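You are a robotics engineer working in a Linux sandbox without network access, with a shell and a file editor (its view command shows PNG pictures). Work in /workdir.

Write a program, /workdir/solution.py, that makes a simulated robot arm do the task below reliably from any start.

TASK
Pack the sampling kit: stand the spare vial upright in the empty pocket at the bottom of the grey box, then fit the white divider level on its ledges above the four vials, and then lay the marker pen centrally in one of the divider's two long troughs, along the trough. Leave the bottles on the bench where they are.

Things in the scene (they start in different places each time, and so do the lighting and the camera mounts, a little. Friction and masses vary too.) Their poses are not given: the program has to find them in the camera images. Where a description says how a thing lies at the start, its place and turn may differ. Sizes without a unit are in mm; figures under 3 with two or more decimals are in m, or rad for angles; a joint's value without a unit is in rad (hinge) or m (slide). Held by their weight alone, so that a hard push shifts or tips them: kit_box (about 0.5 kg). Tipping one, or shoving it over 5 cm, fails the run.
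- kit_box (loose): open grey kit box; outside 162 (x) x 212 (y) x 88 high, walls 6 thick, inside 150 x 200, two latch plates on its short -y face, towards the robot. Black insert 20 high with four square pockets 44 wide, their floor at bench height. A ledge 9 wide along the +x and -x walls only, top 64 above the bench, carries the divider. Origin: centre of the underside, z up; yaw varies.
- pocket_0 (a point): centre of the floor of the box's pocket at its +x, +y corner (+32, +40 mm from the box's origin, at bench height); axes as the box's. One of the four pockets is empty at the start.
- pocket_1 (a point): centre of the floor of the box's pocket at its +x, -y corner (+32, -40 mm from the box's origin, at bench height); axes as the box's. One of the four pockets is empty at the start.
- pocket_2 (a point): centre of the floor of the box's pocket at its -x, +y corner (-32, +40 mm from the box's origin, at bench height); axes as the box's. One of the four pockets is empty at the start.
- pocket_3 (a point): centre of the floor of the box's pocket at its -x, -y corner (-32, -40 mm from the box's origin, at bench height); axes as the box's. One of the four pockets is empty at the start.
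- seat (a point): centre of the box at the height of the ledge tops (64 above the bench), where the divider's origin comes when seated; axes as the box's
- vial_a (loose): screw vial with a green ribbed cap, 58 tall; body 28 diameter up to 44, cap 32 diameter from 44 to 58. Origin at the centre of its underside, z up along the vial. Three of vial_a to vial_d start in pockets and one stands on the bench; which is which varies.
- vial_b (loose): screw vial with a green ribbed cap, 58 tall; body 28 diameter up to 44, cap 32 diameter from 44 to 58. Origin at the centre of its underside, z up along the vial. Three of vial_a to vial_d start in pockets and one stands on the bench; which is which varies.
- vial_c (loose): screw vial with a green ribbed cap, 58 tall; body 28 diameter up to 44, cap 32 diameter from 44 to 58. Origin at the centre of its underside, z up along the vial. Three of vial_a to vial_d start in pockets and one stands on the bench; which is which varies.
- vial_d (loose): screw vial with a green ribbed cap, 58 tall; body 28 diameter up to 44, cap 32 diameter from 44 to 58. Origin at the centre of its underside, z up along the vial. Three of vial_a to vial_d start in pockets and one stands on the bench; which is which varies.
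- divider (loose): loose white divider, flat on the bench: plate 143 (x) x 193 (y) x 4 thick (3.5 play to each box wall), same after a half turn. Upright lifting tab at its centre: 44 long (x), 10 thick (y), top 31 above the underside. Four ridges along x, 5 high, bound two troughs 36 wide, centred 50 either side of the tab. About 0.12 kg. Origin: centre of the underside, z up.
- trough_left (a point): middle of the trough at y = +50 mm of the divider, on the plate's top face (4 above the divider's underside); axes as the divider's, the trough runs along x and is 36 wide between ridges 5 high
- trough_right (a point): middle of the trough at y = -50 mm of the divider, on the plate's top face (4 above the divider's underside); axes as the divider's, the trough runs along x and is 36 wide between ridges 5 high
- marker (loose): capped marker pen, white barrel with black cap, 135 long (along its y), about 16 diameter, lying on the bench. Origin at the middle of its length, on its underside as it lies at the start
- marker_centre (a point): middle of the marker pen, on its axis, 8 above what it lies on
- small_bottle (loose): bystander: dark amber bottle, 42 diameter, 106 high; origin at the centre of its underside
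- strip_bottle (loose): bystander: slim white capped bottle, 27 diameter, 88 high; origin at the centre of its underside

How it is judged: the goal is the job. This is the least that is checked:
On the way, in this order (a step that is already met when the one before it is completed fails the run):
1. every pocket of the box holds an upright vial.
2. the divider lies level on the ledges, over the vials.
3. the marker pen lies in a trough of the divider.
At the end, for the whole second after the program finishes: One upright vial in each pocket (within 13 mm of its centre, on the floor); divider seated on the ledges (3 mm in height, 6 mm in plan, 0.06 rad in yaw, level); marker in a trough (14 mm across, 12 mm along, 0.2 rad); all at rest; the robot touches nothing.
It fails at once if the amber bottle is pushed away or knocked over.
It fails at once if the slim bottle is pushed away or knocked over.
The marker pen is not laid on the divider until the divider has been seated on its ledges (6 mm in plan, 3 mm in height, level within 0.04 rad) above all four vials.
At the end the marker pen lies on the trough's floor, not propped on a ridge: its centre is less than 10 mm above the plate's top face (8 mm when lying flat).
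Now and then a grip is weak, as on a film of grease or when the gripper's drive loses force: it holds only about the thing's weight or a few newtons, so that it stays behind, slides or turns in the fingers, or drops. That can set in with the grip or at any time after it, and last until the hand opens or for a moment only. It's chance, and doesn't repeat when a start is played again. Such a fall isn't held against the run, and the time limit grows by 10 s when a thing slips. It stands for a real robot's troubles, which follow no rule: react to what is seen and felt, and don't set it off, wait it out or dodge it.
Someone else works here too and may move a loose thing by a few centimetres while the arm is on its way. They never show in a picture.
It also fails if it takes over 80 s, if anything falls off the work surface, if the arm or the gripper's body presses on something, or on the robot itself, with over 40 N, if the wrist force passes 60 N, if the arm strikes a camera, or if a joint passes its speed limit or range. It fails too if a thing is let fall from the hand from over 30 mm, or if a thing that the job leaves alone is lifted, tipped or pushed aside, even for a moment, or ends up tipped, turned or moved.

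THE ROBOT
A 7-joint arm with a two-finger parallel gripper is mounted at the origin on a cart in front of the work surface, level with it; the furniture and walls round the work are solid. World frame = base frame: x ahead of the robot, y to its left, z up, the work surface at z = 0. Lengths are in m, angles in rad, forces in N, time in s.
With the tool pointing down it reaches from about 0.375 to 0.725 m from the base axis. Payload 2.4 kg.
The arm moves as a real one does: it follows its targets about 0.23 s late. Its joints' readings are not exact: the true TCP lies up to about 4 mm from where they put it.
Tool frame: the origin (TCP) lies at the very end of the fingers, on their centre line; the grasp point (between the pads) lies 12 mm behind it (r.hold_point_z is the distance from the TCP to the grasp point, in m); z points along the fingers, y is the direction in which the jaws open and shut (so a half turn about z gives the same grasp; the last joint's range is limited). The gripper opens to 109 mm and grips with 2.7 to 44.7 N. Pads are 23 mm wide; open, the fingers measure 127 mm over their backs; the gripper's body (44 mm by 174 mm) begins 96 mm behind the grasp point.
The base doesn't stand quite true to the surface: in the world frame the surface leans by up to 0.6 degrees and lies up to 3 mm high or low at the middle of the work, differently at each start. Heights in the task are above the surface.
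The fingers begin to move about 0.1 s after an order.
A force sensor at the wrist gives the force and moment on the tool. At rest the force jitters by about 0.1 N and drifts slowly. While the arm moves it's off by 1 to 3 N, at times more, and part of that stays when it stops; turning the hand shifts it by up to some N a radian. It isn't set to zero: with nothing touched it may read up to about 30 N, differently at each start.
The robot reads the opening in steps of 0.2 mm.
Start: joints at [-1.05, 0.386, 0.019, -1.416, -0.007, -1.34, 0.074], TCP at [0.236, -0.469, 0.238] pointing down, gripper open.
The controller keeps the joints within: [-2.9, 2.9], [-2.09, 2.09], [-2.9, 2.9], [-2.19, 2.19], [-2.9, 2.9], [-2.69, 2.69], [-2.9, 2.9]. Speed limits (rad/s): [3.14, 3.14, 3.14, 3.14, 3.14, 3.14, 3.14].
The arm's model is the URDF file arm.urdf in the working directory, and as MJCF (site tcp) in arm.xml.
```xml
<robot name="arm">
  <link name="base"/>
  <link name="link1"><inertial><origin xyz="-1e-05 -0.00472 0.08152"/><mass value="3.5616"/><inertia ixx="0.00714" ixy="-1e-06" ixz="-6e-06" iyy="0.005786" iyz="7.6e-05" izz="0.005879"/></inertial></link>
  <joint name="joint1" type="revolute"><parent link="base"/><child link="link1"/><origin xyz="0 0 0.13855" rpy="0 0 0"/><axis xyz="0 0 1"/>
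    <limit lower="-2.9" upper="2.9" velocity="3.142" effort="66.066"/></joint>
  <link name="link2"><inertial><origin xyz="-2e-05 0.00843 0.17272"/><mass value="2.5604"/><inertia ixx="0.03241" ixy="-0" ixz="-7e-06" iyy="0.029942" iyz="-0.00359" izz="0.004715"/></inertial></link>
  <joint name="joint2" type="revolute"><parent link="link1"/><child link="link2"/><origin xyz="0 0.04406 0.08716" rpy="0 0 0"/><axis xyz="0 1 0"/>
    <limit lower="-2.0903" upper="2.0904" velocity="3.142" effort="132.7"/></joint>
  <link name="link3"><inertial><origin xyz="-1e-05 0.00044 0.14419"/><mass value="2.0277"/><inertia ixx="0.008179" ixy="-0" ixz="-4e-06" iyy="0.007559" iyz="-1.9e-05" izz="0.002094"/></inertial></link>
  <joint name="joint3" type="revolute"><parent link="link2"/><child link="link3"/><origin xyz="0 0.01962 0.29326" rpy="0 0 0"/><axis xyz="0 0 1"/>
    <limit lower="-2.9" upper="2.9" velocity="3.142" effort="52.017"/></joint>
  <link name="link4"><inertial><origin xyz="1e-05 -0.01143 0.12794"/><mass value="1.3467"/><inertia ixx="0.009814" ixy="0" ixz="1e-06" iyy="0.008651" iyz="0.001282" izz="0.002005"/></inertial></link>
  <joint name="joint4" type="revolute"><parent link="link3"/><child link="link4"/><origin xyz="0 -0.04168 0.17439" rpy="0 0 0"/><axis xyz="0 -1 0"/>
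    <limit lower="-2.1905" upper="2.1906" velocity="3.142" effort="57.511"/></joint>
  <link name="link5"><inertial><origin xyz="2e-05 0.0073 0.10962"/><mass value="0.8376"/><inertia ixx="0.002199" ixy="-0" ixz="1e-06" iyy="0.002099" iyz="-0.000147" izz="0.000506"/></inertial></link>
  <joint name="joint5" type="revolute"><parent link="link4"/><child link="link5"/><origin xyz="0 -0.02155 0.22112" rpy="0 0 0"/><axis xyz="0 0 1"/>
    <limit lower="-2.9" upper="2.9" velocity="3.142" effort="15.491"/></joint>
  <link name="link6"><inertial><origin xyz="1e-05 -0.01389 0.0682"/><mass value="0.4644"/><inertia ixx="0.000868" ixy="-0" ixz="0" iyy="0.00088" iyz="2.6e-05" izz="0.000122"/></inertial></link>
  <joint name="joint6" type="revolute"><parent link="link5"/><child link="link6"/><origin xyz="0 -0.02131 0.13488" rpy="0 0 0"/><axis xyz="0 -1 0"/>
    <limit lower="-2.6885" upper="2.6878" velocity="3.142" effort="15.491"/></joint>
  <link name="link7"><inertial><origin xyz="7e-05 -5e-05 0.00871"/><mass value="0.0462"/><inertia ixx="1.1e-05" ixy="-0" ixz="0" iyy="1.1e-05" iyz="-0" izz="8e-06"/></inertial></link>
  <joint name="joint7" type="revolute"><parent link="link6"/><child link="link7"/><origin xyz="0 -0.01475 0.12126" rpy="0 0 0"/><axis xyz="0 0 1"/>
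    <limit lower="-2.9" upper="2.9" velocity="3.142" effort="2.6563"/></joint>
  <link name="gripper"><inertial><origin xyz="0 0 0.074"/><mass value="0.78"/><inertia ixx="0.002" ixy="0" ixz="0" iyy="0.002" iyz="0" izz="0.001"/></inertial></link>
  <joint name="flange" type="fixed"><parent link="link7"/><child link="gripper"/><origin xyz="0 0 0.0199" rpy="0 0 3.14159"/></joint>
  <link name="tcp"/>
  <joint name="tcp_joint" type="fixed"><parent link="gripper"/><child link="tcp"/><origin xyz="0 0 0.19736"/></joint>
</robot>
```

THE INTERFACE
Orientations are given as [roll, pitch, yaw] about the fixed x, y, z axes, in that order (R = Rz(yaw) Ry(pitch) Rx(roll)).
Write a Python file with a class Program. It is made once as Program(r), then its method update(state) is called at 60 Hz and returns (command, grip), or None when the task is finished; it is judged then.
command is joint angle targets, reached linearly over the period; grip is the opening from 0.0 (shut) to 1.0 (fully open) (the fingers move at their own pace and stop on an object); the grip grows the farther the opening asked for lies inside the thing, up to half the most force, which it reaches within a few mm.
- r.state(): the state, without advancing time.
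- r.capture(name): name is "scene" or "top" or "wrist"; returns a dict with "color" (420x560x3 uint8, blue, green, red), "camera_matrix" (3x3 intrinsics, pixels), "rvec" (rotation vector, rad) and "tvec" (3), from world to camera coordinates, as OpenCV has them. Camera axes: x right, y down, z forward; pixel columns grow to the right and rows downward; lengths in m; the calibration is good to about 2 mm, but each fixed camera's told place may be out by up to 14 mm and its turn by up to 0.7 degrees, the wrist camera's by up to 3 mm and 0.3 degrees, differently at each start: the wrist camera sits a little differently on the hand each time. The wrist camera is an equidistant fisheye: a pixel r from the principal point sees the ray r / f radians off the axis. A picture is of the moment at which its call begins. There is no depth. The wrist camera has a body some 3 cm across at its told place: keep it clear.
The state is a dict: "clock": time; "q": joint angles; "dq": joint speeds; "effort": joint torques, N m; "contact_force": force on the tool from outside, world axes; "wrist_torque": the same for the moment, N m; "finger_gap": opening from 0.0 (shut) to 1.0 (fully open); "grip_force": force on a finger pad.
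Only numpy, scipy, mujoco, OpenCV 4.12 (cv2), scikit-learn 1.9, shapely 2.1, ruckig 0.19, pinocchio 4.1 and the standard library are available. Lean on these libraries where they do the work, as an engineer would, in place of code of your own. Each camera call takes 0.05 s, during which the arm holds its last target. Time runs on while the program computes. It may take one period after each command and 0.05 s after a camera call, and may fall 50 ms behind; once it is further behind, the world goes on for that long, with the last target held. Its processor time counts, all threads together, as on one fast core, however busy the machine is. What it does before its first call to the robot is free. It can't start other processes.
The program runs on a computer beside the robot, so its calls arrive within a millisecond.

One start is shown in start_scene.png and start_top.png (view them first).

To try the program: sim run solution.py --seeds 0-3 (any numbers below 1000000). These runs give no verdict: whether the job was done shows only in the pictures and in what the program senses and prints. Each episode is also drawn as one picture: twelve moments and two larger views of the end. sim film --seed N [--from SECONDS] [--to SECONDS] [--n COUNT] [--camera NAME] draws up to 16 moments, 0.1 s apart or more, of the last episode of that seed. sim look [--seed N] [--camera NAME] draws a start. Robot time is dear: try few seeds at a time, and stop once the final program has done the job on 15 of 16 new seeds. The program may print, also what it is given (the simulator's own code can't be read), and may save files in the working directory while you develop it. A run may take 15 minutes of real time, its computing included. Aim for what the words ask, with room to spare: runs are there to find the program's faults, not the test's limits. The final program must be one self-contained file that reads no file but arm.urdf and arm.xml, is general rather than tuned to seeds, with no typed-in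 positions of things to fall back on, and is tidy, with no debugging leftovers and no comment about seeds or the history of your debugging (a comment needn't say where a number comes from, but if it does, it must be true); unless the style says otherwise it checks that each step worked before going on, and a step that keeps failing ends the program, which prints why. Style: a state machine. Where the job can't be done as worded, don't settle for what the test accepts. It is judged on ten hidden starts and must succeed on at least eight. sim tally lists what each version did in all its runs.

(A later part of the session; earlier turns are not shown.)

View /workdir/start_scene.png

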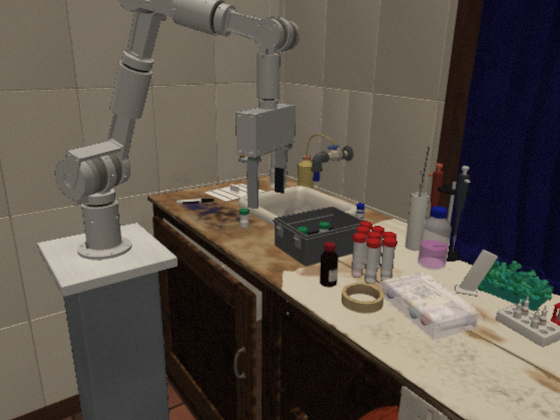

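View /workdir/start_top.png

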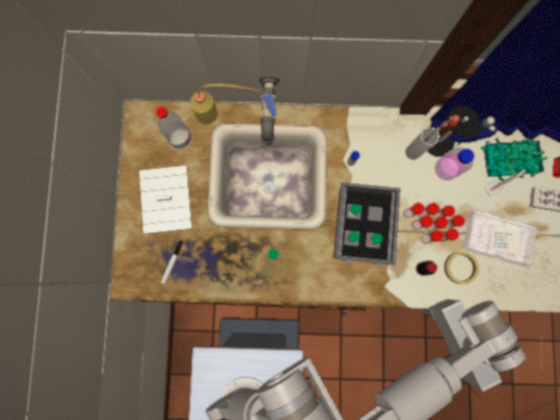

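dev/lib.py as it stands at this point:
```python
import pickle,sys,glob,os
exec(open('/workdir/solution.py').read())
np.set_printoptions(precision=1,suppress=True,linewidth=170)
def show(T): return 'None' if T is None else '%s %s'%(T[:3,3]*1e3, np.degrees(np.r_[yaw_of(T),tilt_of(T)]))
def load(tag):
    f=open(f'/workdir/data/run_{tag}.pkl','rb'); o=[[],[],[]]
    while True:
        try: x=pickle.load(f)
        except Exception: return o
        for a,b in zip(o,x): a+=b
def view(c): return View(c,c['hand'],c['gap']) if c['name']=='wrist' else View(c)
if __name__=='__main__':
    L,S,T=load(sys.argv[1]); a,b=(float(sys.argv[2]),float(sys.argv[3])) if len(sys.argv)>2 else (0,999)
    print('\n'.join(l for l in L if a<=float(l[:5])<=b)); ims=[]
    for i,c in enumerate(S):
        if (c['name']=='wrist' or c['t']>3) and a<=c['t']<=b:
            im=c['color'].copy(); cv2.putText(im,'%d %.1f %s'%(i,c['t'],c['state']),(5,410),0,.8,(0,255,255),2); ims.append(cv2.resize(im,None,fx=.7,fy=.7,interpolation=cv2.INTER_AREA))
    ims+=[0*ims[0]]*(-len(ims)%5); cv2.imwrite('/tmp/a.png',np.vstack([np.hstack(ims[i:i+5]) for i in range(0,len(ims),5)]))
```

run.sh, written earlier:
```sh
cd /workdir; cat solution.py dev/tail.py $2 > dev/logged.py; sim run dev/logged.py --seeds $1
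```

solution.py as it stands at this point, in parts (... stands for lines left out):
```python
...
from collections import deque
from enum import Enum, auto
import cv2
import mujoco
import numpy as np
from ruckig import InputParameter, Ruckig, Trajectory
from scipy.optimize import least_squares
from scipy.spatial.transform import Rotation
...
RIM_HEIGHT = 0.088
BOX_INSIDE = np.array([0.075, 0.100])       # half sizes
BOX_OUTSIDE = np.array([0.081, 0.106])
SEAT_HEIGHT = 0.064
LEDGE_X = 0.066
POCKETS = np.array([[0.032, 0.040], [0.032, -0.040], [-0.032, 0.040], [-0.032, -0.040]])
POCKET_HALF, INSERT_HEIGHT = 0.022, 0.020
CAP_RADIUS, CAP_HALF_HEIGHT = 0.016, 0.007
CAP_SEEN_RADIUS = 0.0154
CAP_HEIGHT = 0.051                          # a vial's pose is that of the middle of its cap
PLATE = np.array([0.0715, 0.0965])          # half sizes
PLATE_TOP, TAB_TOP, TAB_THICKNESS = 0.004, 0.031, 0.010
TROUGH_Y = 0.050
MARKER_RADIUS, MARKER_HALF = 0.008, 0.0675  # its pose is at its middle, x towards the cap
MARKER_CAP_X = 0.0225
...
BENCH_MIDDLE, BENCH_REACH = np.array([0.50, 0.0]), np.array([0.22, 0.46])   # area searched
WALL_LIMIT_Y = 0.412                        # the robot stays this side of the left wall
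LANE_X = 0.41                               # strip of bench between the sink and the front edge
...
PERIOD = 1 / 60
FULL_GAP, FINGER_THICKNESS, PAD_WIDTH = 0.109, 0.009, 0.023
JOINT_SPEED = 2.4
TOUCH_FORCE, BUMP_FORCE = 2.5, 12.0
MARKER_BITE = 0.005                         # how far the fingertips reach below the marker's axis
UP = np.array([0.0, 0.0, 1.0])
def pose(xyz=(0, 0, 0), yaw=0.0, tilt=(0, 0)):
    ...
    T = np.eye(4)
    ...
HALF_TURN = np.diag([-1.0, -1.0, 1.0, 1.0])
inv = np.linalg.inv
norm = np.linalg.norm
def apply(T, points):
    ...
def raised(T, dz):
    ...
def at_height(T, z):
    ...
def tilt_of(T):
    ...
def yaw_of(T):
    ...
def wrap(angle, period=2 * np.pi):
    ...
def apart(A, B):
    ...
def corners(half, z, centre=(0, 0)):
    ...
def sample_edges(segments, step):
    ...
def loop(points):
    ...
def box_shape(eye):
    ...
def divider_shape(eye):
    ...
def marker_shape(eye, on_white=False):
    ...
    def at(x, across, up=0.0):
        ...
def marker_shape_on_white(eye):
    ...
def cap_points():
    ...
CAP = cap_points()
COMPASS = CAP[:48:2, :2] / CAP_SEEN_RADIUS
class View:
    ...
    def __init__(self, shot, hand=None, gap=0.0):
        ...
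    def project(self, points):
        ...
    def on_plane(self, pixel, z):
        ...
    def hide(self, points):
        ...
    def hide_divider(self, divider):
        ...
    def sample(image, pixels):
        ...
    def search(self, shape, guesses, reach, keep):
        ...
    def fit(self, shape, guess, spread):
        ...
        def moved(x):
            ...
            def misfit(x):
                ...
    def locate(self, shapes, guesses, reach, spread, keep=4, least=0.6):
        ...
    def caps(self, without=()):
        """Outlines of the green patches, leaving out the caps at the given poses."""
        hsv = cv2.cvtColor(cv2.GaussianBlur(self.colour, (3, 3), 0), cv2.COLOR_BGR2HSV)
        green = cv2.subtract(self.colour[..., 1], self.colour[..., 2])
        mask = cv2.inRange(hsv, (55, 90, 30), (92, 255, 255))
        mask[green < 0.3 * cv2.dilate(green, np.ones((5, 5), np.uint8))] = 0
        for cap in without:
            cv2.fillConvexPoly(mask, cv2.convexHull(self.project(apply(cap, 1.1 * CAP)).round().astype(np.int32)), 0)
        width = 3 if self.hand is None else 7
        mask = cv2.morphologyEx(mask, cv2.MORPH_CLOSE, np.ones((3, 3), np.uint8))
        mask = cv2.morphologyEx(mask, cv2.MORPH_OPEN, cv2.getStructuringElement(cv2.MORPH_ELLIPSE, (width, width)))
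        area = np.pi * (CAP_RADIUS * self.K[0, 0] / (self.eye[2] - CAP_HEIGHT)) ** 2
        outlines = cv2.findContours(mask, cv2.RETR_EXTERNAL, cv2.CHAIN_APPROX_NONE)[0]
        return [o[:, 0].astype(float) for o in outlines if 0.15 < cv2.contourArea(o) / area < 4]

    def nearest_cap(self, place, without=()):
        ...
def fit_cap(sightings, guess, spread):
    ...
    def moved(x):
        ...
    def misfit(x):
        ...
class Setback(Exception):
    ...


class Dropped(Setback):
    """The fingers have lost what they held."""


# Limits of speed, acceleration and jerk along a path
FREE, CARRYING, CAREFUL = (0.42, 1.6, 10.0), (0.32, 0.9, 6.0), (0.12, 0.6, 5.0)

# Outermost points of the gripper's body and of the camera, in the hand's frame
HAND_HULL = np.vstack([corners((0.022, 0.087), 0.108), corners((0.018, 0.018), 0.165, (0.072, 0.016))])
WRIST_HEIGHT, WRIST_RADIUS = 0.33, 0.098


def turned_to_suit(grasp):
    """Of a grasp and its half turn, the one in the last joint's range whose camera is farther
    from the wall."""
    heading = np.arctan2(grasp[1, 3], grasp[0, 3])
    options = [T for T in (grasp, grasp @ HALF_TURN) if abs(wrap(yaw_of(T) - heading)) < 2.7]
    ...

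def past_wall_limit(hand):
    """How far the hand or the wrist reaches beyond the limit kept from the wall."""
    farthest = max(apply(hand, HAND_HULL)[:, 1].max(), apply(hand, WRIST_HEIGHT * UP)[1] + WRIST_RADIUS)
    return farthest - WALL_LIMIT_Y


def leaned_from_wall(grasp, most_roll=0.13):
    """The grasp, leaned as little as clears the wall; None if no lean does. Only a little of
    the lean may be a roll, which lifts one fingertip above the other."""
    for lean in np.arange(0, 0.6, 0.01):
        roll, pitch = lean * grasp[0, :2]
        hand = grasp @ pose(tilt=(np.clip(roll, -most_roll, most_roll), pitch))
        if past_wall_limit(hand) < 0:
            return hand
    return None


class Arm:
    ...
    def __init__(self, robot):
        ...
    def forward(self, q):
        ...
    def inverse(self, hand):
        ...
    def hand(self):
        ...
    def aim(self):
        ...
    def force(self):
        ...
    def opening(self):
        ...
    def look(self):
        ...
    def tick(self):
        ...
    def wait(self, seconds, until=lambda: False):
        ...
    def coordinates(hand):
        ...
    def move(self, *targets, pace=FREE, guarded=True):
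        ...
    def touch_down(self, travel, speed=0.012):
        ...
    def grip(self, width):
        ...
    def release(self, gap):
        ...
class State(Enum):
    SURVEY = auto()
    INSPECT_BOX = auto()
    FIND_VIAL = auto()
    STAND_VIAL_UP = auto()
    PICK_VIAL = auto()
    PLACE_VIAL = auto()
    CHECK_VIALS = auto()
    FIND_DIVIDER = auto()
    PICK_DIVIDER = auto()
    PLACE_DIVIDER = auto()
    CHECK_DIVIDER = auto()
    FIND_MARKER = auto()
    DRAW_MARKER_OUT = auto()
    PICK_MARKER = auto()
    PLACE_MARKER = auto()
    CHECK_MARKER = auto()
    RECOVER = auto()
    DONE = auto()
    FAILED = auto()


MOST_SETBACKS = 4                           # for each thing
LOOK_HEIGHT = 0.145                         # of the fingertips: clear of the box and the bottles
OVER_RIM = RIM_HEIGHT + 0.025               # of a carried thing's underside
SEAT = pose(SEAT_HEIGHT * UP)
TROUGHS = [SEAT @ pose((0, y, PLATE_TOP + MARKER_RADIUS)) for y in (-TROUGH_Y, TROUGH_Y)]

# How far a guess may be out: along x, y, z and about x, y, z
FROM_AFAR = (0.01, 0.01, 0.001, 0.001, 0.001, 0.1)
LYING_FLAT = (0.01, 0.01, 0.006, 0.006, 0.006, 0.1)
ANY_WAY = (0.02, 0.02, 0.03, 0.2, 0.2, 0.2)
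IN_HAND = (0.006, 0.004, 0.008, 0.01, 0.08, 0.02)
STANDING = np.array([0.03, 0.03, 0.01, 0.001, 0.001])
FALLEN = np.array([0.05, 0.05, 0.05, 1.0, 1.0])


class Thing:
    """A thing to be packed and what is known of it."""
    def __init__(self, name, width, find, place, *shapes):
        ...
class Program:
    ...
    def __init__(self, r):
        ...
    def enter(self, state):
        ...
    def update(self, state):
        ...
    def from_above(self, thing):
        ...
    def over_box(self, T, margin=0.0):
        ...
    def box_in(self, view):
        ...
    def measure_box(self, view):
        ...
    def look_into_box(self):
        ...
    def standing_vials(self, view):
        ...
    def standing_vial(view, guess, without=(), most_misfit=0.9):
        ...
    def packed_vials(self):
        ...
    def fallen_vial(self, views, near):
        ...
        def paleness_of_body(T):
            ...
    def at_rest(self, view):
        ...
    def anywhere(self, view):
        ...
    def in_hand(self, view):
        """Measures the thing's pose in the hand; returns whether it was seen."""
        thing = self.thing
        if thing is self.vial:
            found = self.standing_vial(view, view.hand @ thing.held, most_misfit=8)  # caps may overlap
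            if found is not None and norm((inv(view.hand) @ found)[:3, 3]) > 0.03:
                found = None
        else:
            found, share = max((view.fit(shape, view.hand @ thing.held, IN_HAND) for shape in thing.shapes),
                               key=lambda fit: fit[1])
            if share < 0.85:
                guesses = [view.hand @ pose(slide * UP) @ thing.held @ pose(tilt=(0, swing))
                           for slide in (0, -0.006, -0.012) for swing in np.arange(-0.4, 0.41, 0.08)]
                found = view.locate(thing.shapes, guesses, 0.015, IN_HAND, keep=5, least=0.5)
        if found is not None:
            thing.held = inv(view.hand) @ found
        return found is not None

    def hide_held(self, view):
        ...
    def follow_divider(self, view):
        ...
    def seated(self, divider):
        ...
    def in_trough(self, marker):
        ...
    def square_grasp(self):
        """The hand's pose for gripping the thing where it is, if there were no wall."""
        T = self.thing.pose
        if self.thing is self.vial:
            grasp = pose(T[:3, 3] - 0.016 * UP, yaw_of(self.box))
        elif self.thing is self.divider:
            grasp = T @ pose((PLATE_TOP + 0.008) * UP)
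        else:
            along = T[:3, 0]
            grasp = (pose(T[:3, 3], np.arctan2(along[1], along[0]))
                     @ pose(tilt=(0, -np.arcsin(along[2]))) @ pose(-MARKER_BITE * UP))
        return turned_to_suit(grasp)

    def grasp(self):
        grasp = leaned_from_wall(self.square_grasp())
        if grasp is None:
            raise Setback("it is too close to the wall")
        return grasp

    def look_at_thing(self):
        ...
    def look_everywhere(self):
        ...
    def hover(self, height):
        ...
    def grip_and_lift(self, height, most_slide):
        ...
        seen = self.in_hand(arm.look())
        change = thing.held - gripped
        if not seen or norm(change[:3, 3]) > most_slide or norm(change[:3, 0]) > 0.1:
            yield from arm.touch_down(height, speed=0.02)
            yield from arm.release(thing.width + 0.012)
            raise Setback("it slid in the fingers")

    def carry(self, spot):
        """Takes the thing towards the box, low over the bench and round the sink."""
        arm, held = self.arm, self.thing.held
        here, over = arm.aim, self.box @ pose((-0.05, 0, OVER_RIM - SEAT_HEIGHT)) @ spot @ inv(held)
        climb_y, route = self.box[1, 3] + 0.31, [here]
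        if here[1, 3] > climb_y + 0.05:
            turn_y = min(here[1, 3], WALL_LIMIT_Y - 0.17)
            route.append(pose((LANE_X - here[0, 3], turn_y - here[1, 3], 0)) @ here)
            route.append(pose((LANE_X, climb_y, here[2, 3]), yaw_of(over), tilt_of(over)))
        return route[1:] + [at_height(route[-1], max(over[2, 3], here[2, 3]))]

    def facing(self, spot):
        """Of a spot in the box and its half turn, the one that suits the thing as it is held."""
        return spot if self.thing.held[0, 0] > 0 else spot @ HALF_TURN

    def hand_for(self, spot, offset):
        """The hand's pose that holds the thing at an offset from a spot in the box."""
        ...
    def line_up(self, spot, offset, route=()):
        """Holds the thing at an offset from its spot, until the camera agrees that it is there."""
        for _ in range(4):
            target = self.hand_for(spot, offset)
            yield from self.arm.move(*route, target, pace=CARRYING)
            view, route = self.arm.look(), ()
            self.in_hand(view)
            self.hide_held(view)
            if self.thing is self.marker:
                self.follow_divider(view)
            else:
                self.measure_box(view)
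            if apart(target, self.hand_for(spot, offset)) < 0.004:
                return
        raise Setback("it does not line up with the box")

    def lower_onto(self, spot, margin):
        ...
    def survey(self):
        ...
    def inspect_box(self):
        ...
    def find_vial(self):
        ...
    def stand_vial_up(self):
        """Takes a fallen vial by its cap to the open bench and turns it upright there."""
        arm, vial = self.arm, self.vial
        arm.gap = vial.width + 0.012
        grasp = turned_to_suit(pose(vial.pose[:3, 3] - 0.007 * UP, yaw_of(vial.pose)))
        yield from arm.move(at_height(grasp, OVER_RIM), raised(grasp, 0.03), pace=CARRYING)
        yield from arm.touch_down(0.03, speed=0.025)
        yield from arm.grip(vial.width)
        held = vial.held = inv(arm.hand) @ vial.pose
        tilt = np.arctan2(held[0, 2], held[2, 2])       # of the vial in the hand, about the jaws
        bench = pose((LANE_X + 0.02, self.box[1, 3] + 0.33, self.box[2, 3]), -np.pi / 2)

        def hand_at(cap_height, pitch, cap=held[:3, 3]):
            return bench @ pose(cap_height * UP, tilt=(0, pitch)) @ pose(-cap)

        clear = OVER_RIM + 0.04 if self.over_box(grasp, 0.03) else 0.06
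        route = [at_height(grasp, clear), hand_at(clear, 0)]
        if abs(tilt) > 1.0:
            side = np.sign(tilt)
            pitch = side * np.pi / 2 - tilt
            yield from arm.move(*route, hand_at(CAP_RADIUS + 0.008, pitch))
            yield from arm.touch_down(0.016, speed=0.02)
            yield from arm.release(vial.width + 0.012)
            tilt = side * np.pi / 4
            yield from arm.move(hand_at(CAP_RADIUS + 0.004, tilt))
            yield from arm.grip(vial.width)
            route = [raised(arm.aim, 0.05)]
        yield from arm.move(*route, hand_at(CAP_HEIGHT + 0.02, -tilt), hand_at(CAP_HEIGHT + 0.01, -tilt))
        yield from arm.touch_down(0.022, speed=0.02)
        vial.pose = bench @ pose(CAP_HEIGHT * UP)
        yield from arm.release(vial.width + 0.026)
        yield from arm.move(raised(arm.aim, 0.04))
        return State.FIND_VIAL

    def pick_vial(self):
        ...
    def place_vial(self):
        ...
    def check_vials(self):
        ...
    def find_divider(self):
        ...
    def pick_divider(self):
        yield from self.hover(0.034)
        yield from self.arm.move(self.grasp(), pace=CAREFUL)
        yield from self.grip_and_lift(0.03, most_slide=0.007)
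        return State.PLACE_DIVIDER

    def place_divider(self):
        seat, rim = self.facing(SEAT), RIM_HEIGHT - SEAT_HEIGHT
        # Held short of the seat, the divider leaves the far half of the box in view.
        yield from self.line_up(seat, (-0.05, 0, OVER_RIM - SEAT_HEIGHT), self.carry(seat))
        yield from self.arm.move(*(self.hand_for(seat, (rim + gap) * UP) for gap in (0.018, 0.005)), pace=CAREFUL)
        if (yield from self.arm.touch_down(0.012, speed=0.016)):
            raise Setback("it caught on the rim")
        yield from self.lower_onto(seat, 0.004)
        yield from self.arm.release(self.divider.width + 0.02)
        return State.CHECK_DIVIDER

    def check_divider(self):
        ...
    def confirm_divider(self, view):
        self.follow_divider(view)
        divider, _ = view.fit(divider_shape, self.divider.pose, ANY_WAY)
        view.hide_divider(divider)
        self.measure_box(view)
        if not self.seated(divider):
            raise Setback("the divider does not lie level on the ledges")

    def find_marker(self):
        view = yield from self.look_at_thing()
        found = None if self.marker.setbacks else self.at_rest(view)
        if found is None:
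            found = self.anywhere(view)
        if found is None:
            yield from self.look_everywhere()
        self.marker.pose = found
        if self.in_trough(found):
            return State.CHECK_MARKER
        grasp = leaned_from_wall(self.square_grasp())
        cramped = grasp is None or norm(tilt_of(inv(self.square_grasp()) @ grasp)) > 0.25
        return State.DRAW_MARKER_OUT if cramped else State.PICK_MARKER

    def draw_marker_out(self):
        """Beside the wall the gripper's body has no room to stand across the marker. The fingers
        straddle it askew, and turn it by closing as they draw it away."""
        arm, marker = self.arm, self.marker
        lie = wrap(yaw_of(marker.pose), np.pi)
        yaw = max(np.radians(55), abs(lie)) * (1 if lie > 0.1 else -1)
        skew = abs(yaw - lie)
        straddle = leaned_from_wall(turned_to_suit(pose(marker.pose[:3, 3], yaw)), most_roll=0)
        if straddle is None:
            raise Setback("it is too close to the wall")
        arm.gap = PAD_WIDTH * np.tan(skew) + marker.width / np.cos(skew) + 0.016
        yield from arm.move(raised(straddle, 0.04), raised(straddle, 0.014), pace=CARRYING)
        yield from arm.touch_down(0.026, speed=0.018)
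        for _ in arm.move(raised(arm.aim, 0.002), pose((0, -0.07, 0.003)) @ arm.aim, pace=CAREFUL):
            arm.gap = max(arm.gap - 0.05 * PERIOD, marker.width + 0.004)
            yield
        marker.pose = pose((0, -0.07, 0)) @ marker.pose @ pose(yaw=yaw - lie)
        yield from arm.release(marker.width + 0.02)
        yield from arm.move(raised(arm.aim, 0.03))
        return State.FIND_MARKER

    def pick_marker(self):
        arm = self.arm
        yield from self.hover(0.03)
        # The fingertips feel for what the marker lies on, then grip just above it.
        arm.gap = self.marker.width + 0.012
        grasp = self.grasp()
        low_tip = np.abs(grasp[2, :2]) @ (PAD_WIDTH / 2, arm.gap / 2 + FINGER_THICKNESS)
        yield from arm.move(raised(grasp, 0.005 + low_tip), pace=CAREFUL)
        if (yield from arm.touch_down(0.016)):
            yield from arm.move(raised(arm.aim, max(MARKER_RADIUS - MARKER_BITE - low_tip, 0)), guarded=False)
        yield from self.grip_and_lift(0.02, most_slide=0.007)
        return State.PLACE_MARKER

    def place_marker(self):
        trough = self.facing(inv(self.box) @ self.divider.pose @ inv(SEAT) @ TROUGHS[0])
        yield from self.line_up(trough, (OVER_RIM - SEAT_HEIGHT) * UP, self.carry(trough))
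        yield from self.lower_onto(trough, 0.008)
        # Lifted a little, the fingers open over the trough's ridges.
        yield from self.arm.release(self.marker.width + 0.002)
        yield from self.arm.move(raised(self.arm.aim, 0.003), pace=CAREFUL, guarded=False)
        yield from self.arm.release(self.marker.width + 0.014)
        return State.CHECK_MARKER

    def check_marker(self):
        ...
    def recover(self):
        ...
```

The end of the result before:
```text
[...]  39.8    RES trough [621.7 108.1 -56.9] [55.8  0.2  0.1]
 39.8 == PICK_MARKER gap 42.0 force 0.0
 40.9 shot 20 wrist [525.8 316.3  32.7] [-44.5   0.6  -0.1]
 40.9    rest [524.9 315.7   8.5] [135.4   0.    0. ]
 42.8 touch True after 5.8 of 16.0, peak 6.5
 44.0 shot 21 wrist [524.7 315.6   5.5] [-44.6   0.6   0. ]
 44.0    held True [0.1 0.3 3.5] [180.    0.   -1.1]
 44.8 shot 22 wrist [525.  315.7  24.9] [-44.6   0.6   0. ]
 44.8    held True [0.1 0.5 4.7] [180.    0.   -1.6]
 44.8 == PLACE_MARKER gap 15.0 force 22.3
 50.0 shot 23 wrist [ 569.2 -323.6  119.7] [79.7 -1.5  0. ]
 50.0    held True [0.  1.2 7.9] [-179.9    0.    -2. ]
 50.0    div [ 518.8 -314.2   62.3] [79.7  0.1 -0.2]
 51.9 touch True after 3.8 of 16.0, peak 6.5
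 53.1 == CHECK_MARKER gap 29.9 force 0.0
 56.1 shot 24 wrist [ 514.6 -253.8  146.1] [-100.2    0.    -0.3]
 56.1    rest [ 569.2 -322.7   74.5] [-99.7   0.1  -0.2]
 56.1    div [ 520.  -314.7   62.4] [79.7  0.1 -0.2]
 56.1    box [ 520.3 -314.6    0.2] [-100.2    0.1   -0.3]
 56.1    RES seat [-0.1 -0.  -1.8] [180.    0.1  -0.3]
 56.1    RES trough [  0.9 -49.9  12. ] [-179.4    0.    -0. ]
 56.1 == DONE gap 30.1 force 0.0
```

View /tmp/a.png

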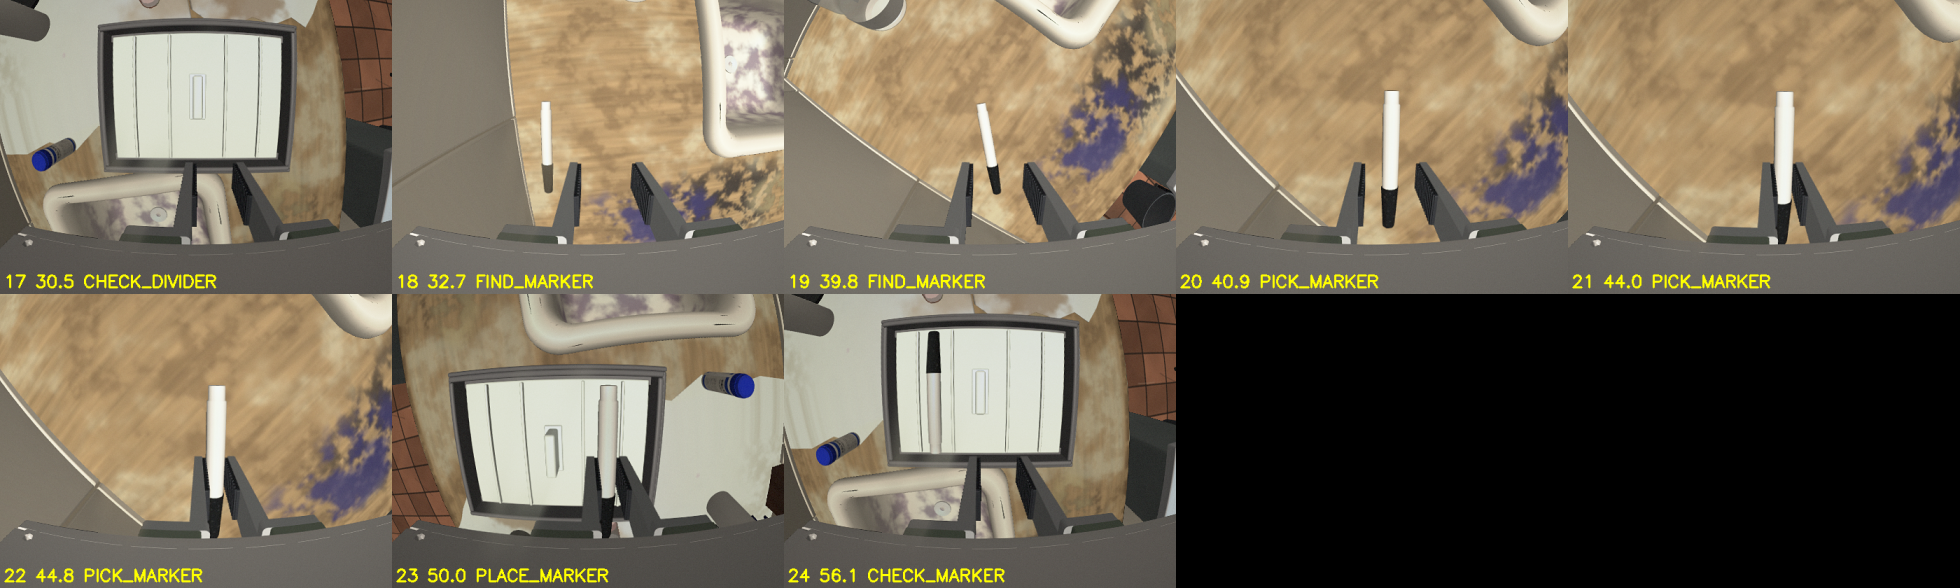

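```bash
cd /workdir; python3 - <<'E'
exec(open('dev/ed.py').read())
rep('''        self.follow_divider(view)
        divider, _ =''','''        if (inv(self.box) @ self.divider.pose)[0, 0] < 0:
            self.divider.pose = self.divider.pose @ HALF_TURN
        self.follow_divider(view)
        divider, _ =''')
rep("IN_HAND = (0.006, 0.004, 0.008, 0.01, 0.08, 0.02)","DIVIDER_HELD = (0.006, 0.004, 0.008, 0.01, 0.08, 0.02)\nMARKER_HELD = (0.006, 0.004, 0.0003, 0.001, 0.015, 0.02)")
rep('''            found, share = max((view.fit(shape, view.hand @ thing.held, IN_HAND)''','''            spread, slides = (DIVIDER_HELD, (0, -0.006, -0.012)) if thing is self.divider else (MARKER_HELD, (0,))
            found, share = max((view.fit(shape, view.hand @ thing.held, spread)''')
rep("for slide in (0, -0.006, -0.012) for","for slide in slides for"); rep("0.015, IN_HAND,","0.015, spread,")
E
cat > dev/fault.sh <<'E'
# usage: fault.sh seed "[(state, seconds_in_state), ...]"
cat > /tmp/fault.py <<F

FAULTS=$2
def _fault(s,st,out):
    if FAULTS and s.state.name==FAULTS[0][0] and st['clock']-s.t_in>FAULTS[0][1]:
        FAULTS.pop(0); s.until=st['clock']+0.25; s.fgap=(s.arm.opening+0.003)/.109; s.say('INJECT',show(s.arm.hand)); print('inject',round(st['clock'],1),show(s.arm.hand))
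    return (out[0],s.fgap) if st['clock']<getattr(s,'until',0) else out
Program.fault=_fault
F
bash /workdir/dev/run.sh $1 /tmp/fault.py
E
bash dev/fault.sh 2 "[('PLACE_DIVIDER',1.5),('PLACE_MARKER',1.0)]"; bash dev/fault.sh 3 "[('PLACE_VIAL',1.0)]"
```

```text
seed 2: ran (37.35 s, 0.2 s of it while the program computed)
  peaks : {'wrist_N': 2.78, 'joint_speed': 0.46}; upsets: ['divider was moved 19 mm at 16.3 s']
    tag -0.316
        14.9    RES vials [ 1.8 -0.3  2.4] [-0.2  1.5  2.4] [3.3 1.1 0.8] [-0.4  0.3  1.6]
        34.7    RES seat [-382.4 -181.5  -48.7] [-169.2    9.1    2.5]
       -
       touch ['True 10.2/3.6'] WEAK 22.3-22.7 n=21
    inject 22.2 [412.5 160.   44.5] [-97.1  -0.1  -0.2]
    22.7 s, PLACE_DIVIDER: it slipped out of the fingers
    27.1 s, PICK_DIVIDER: the place is out of the arm's reach
    30.1 s, PICK_DIVIDER: the place is out of the arm's reach
    33.1 s, PICK_DIVIDER: the place is out of the arm's reach
    36.0 s, PICK_DIVIDER: the place is out of the arm's reach
    Stopped: packing the divider keeps failing, for the reasons above.
1 run
seed 3: ran (78.23 s, 0.27 s of it while the program computed)
  peaks : {'wrist_N': 9.13, 'joint_speed': 0.57}; upsets: ['vial_a was moved 25 mm at 1.3 s']
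    tag 3.854
        44.9    RES vials [ 1.1 -0.1  2.5] [-0.6  0.8  1.8] [-1.2  0.8  1.9] [-2.7  3.   1.6]
        76.9    RES seat [-0.1  1.1 -1.9] [-0.2 -0.1 -0.3]
        76.9    RES trough [ -1.  -49.2  14.9] [-0.1  0.   0. ]
       touch ['False 30.0/0.2', 'True 14.0/6.5', 'True 9.8/6.5', 'True 7.5/6.7', 'False 12.0/0.3', 'True 5.4/8.1', 'True 9.9/8.9', 'True 7.1/8.4'] WEAK 7.8-53.4 n=25
    inject 7.7 [ 399.1 -111.2  141.1] [-88.    0.    0.1]
    8.2 s, PLACE_VIAL: it slipped out of the fingers
    13.0 s, FIND_VIAL: it is not where it was expected
    The kit is packed.
1 run
```

```bash
cd /workdir; python3 dev/lib.py -0.316 20 29; cp /tmp/a.png /tmp/b.png; python3 dev/lib.py 3.854 7 42; sim film --seed 3 --from 18 --to 33 --n 12
```

View /tmp/a.png

View /tmp/b.png

```text
 20.7 shot 15 wrist [576.1 273.2  42.1] [-96.2   0.    0. ]
 20.7    held True [  0.1  -1.5 -11.9] [179.9  -0.    0.6]
 20.7 == PLACE_DIVIDER gap 10.0 force 22.3
 22.2 INJECT [412.5 160.   44.5] [-97.1  -0.1  -0.2]
 22.7 == RECOVER gap 4.3 force 0.0
 24.5 == FIND_DIVIDER gap 18.0 force 0.0
 25.3 shot 16 wrist [411.   23.6 145.7] [-99.1   0.   -0.1]
 25.3    anywhere [414.7  79.7  13.3] [91.7  1.2 -7.9]
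 25.3    RES seat [-383.6 -180.2  -49.3] [-168.9    7.5    2.4]
 25.3 == PICK_DIVIDER gap 35.9 force 0.0
 26.6 shot 17 wrist [413.2  79.   59.6] [-88.4   1.2  -7.9]
 26.6    rest [414.3  78.2  14.3] [91.4  1.2 -7.9]
 27.1 == RECOVER gap 35.9 force 0.0
 28.7 == FIND_DIVIDER gap 35.9 force 0.0
 28.8 shot 18 wrist [412.4  78.1 144.3] [-88.6   1.2  -7.9]
 28.8    anywhere [413.3  78.6  14.1] [91.4  1.  -9.5]
 28.8    RES seat [-382.4 -181.5  -48.5] [-169.2    9.1    2.5]
 28.8 == PICK_DIVIDER gap 35.9 force 0.0
  7.7 INJECT [ 399.1 -111.2  141.1] [-88.    0.    0.1]
  8.2 == RECOVER gap 24.0 force 0.0
  8.9 == FIND_VIAL gap 40.0 force 0.0
  9.9 shot 9 wrist [ 420.4 -225.3  144.9] [-88.1   0.    0.1]
 11.1 shot 10 wrist [ 387.5 -270.6  142.7] [-87.9  -0.   -0.2]
 11.1    box [ 403.3 -331.2   -2.3] [-88.1  -0.   -0.3]
 11.1    RES vials None [-0.4  0.5  0.7] [-1.2  0.7  1.8] [-2.9  2.8  1.4]
 13.0 shot 11 top [ 238.7 -468.   238.8] [-63.2  -0.   -0.2]
 13.0 == RECOVER gap 108.9 force 0.0
 13.5 == FIND_VIAL gap 108.9 force 0.0
 15.3 shot 12 wrist [ 455.1 -123.7  145.2] [-88.1   0.    0. ]
 16.4 shot 13 wrist [404.1 -56.2 125.1] [-88.1  -0.    0. ]
 17.5 shot 14 wrist [483.1 -52.7 125.2] [-88.1  -0.   -0. ]
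 17.5    fallen [ 458.3 -110.4    7.4] [ 59.5 -75.3  44.4]
 17.5 == STAND_VIAL_UP gap 108.9 force 0.0
 20.9 touch False after 30.0 of 30.0, peak 0.2
 24.4 touch True after 14.0 of 16.0, peak 6.5
 30.6 touch True after 9.8 of 22.0, peak 6.5
 31.9 == FIND_VIAL gap 58.0 force 0.0
 33.7 shot 15 wrist [430.1  -0.9 145.1] [-88.1   0.1  -0. ]
 33.7 == PICK_VIAL gap 58.0 force 0.0
 34.8 shot 16 wrist [429.3   6.6  67.5] [-88.1   0.   -0. ]
 34.8    rest [428.7   6.6  46.4] [-88.1   0.   -0. ]
 36.4 shot 17 wrist [428.7   6.6  30.4] [-88.1  -0.   -0. ]
 36.4    held True [-0.2 -1.2 15.6] [-0.  0.  0.]
 37.2 shot 18 wrist [428.4   6.7  44.5] [-88.1   0.    0. ]
 37.2    held True [-0.2 -1.2 15.6] [-0.  0.  0.]
 37.2 == PLACE_VIAL gap 29.9 force 22.4
 39.8 shot 19 wrist [ 444.5 -361.5  146.9] [-88.1  -0.   -0.3]
 39.8    held True [ 0.6 -0.8 18.1] [ 0. -0.  0.]
 39.8    box [ 403.6 -331.2   -2.5] [-88.1   0.1  -0.4]
 41.0 shot 20 wrist [ 445.4 -361.4   66.6] [-88.1   0.1  -0.4]
 41.0    held True [ 0.4 -1.2 16.9] [ 0. -0.  0.]
 41.0    box [ 402.9 -331.3   -2.8] [-88.1   0.1  -0.4]
picture: /workdir/pics/part_0_3.png
```

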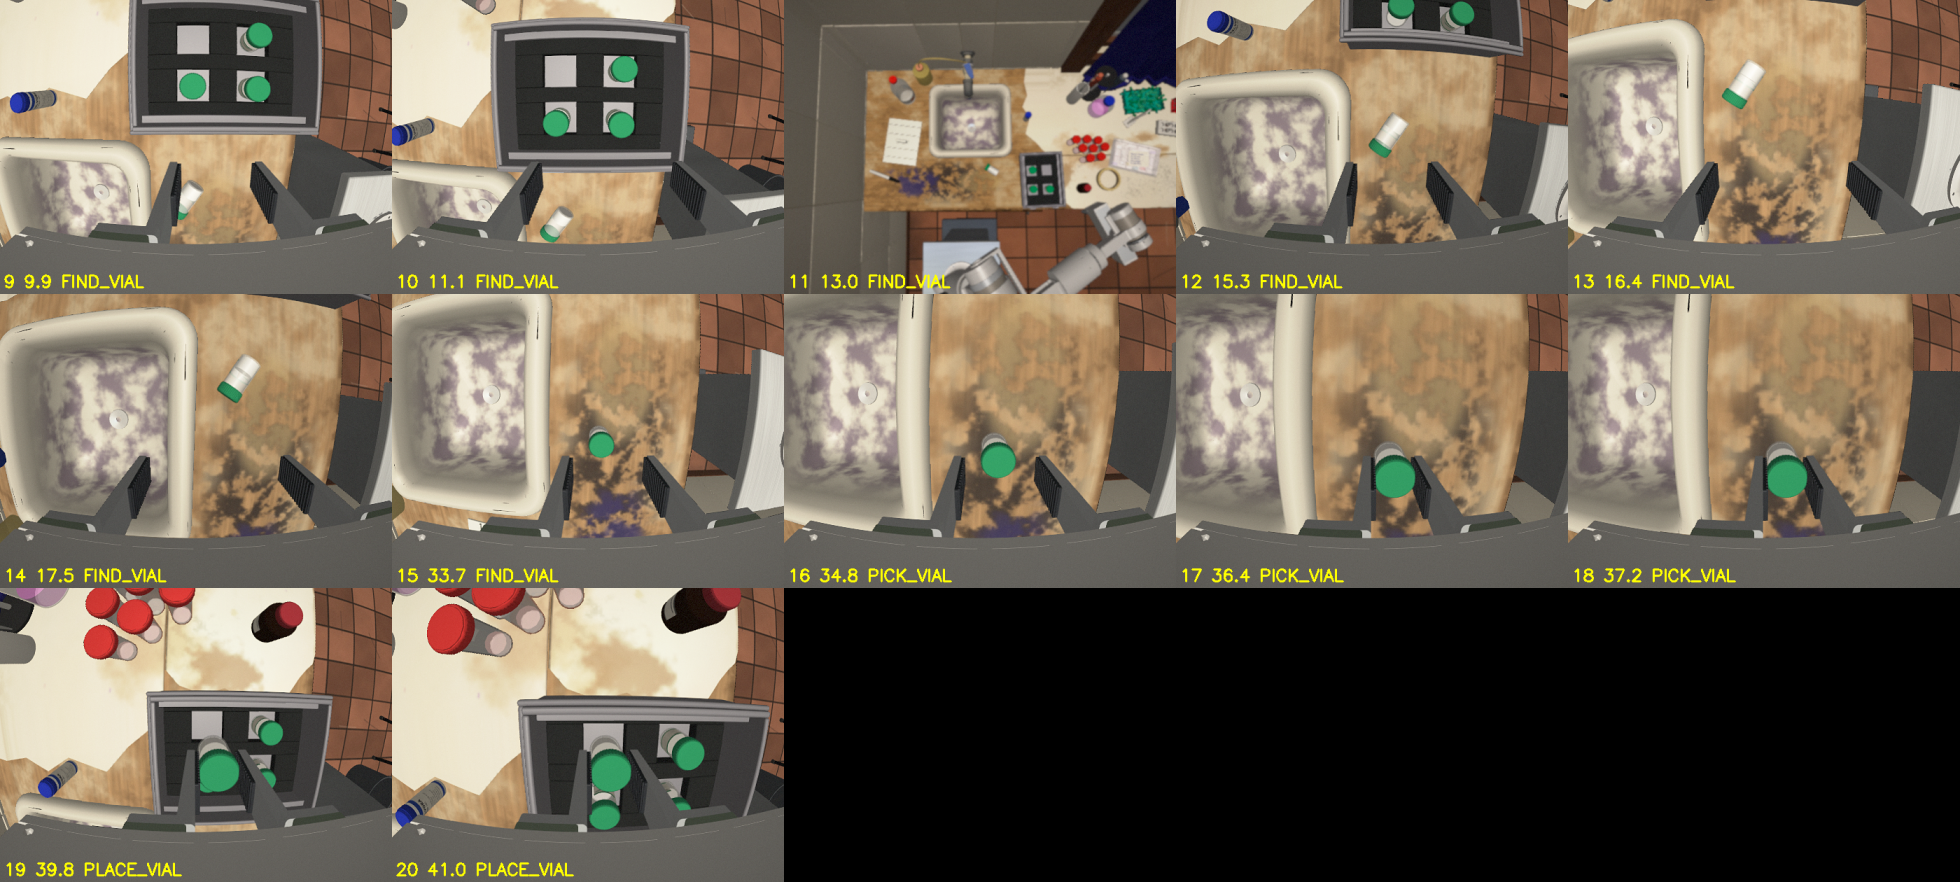

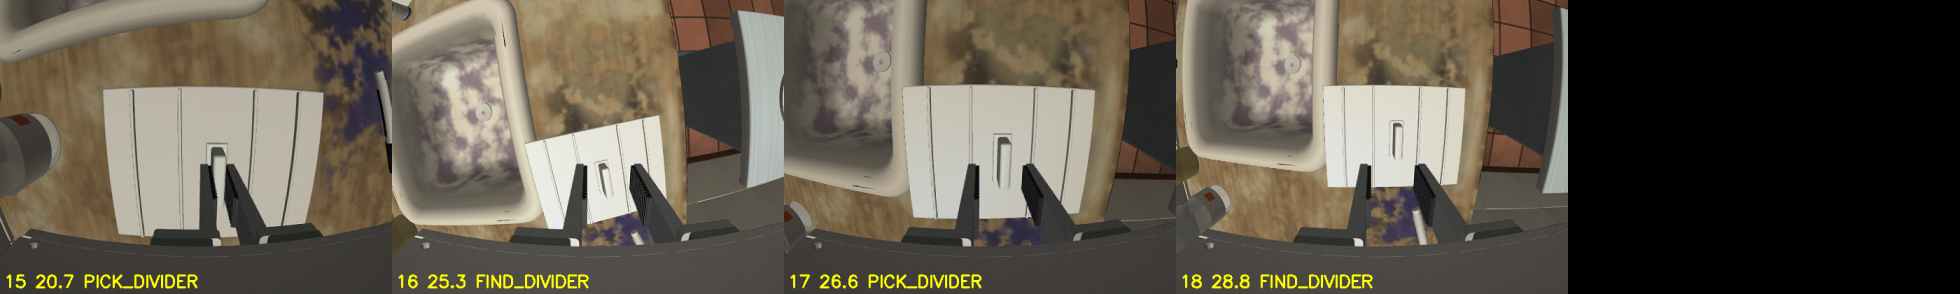

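```bash
cd /workdir; python3 - <<'E'
exec(open('dev/ed.py').read())
a=s.index('def leaned_from_wall'); b=s.index('class Arm')
rep(s[a:b],'''def too_near_base(hand):
    return norm(apply(hand, WRIST_HEIGHT * UP) - SHOULDER) < LEAST_WRIST_REACH


def leaned_to_fit(grasp, most_roll=0.13):
    """The grasp, leaned as little as keeps the wrist off the wall and within the elbow's range;
    None if no lean does. The roll, which lifts one fingertip above the other, is limited."""
    away = np.array([0, -1, 0]) if past_wall_limit(grasp) > 0 else grasp[:3, 3] / norm(grasp[:2, 3])
    for lean in np.arange(0, 0.6, 0.01):
        roll, pitch, _ = lean * np.cross(UP, away) @ grasp[:3, :3]
        hand = grasp @ pose(tilt=(np.clip(roll, -most_roll, most_roll), pitch))
        if past_wall_limit(hand) <= 0 and not too_near_base(hand):
            return hand
    return None


def within_reach(grasp, most_roll):
    hand = leaned_to_fit(grasp, most_roll)
    if hand is None:
        raise Setback("it is too close to the wall or to the robot's base")
    return hand


''')
rep("WRIST_HEIGHT, WRIST_RADIUS = 0.33, 0.098\n","WRIST_HEIGHT, WRIST_RADIUS = 0.3385, 0.098\nSHOULDER, LEAST_WRIST_REACH = 0.2257 * UP, 0.402\n")
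rep('''        grasp = leaned_from_wall(self.square_grasp())
        if grasp is None:
            raise Setback("it is too close to the wall")
        return grasp
''','''        return within_reach(self.square_grasp(), most_roll=0.3)
''')
rep('''        straddle = leaned_from_wall(turned_to_suit(pose(marker.pose[:3, 3], yaw)), most_roll=0)
        if straddle is None:
            raise Setback("it is too close to the wall")
''','''        straddle = within_reach(turned_to_suit(pose(marker.pose[:3, 3], yaw)), most_roll=0)
''')
rep('''        grasp = leaned_from_wall(self.square_grasp())
        cramped = grasp is None or norm(tilt_of(inv(self.square_grasp()) @ grasp)) > 0.25
        return State.DRAW_MARKER_OUT if cramped else State.PICK_MARKER
''','''        grasp = self.square_grasp()
        slight_lean = grasp @ pose(tilt=(0.13, 0.25) * grasp[0, :2])
        return State.DRAW_MARKER_OUT if past_wall_limit(slight_lean) > 0 else State.PICK_MARKER
''')
a=s.index('def leaned_to_fit'); b=s.index('class Arm')
rep(s[a:b],'''def leaned_to_fit(grasp, most_roll=0.3):
    """The grasp, leaned as little as keeps the robot off the wall and the elbow in its range.
    The roll, which lifts one fingertip above the other, is limited."""
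    away = np.array([0, -1, 0]) if past_wall_limit(grasp) > 0 else grasp[:3, 3] / norm(grasp[:2, 3])
    for lean in np.arange(0, 0.6, 0.01):
        roll, pitch, _ = lean * np.cross(UP, away) @ grasp[:3, :3]
        hand = grasp @ pose(tilt=(np.clip(roll, -most_roll, most_roll), pitch))
        if past_wall_limit(hand) <= 0 and not too_near_base(hand):
            return hand
    raise Setback("it is too close to the wall or to the robot's base")


''')
rep("within_reach(self.square_grasp(), most_roll=0.3)","leaned_to_fit(self.square_grasp())"); rep("within_reach(","leaned_to_fit(")
rep("grasp = turned_to_suit(pose(vial.pose[:3, 3] - 0.007 * UP, yaw_of(vial.pose)))","grasp = leaned_to_fit(turned_to_suit(pose(vial.pose[:3, 3] - 0.007 * UP, yaw_of(vial.pose))))")
rep("if there were no wall","given all the room it needs")
rep("grip_and_lift(0.03, most_slide=0.007)","grip_and_lift(0.02, most_slide=0.007)")
a=s.index('    def carry('); b=s.index('    def facing')
rep(s[a:b],'''    def route_to(self, spot):
        """A way towards the box that keeps the thing low over the bench, and not over the sink."""
        over = self.hand_for(spot, (OVER_RIM - SEAT_HEIGHT) * UP)
        route = [at_height(self.arm.aim, max(self.arm.aim[2, 3], CARRY_HEIGHT))]
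        (x, y, z), climb_y = route[0][:3, 3], self.box[1, 3] + 0.31
        if y > climb_y + 0.05:
            turn_y = min(y, WALL_LIMIT_Y - 0.17)
            route.append(pose((LANE_X - x, turn_y - y, 0)) @ route[0])
            route.append(pose((LANE_X, climb_y, z), yaw_of(over), tilt_of(over)))
        return route + [pose((*route[-1][:2, 3], max(over[2, 3], z)), yaw_of(route[-1]), tilt_of(route[-1]))]

''')
rep("return route + [pose((*route[-1][:2, 3], max(over[2, 3], z)), yaw_of(route[-1]), tilt_of(route[-1]))]","sag = PLATE[1] * norm(tilt_of(route[-1] @ self.thing.held))\n        return route + [at_height(route[-1], max(over[2, 3] + sag, z))]")
rep("self.carry(","self.route_to(")
rep("OVER_RIM = RIM","CARRY_HEIGHT = 0.06                         # of the fingertips: what they hold clears the sink's rim\nOVER_RIM = RIM")
rep("(55, 90, 30)","(55, 55, 30)")
rep("mask[green < 0.3 * cv2.dilate(green, np.ones((5, 5), np.uint8))] = 0","mask[green < np.maximum(0.3 * cv2.dilate(green, np.ones((5, 5), np.uint8)), 16)] = 0")
rep("(0.42, 1.6, 10.0)","(0.5, 2.0, 14.0)")
rep('''        yield from arm.move(raised(arm.aim, 0.04))
        return State.FIND_VIAL''','''        yield from arm.move(raised(arm.aim, 0.04))
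        return State.PICK_VIAL''')
rep("raised(grasp, 0.03), pace=CARRYING)\n        yield from arm.touch_down(0.03, speed=0.025)","raised(grasp, 0.03), pace=CARRYING)\n        yield from arm.touch_down(0.03, speed=0.03)")
E
sed -i "s/+0.25;/+0.14;/" dev/fault.sh
bash dev/fault.sh 2 "[('PLACE_DIVIDER',1.8),('PLACE_MARKER',1.2)]"; bash dev/fault.sh 4 "[('PLACE_VIAL',2.45),('PLACE_DIVIDER',4.0)]"
```

```text
seed 2: ran (63.49 s, 0.46 s of it while the program computed)
  peaks : {'wrist_N': 11.86, 'joint_speed': 0.54}; upsets: ['divider was moved 19 mm at 15.7 s']
    tag -0.316
        14.4    RES vials [ 1.  -0.6  3.9] [-0.3  1.8  4.3] [3.7 0.9 2.4] [0.  0.7 3.1]
        62.1    RES seat [-0.3 -0.2 -2.1] [0.1 0.2 0.2]
        62.1    RES trough [  0.9 -49.9  11.8] [-179.9   -0.    -0. ]
       touch ['True 9.0/2.7', 'False 12.0/0.2', 'True 4.8/4.9', 'True 6.4/12.3', 'True 6.7/12.3', 'True 7.9/7.3'] WEAK 21.9-46.0 n=30
    inject 21.7 [412.8 153.7  61.7] [-97.2  -0.   -0.2]
    22.1 s, PLACE_DIVIDER: it slipped out of the fingers
    inject 45.6 [409.  220.7  59.4] [-75.    0.1  -0. ]
    46.0 s, PLACE_MARKER: it slipped out of the fingers
    The kit is packed.
1 run
seed 4: ran (41.51 s, 0.23 s of it while the program computed)
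  peaks : {'wrist_N': 42.56, 'joint_speed': 0.62}
    tag -9.564
        36.4    RES vials None [-0.8  2.5  3.9] [3.  2.5 2.4] [1.4 3.2 2.6]
       -
       -
       touch [] WEAK 9.5-9.7 n=15
    inject 9.3 [ 561.8 -362.9  152.5] [-99.3  -0.1  -0.1]
    9.7 s, PLACE_VIAL: it slipped out of the fingers
    16.6 s, STAND_VIAL_UP: the hand met something
    24.5 s, STAND_VIAL_UP: the hand met something
    32.4 s, STAND_VIAL_UP: the hand met something
    40.2 s, STAND_VIAL_UP: the hand met something
    Stopped: packing the vial keeps failing, for the reasons above.
1 run
```

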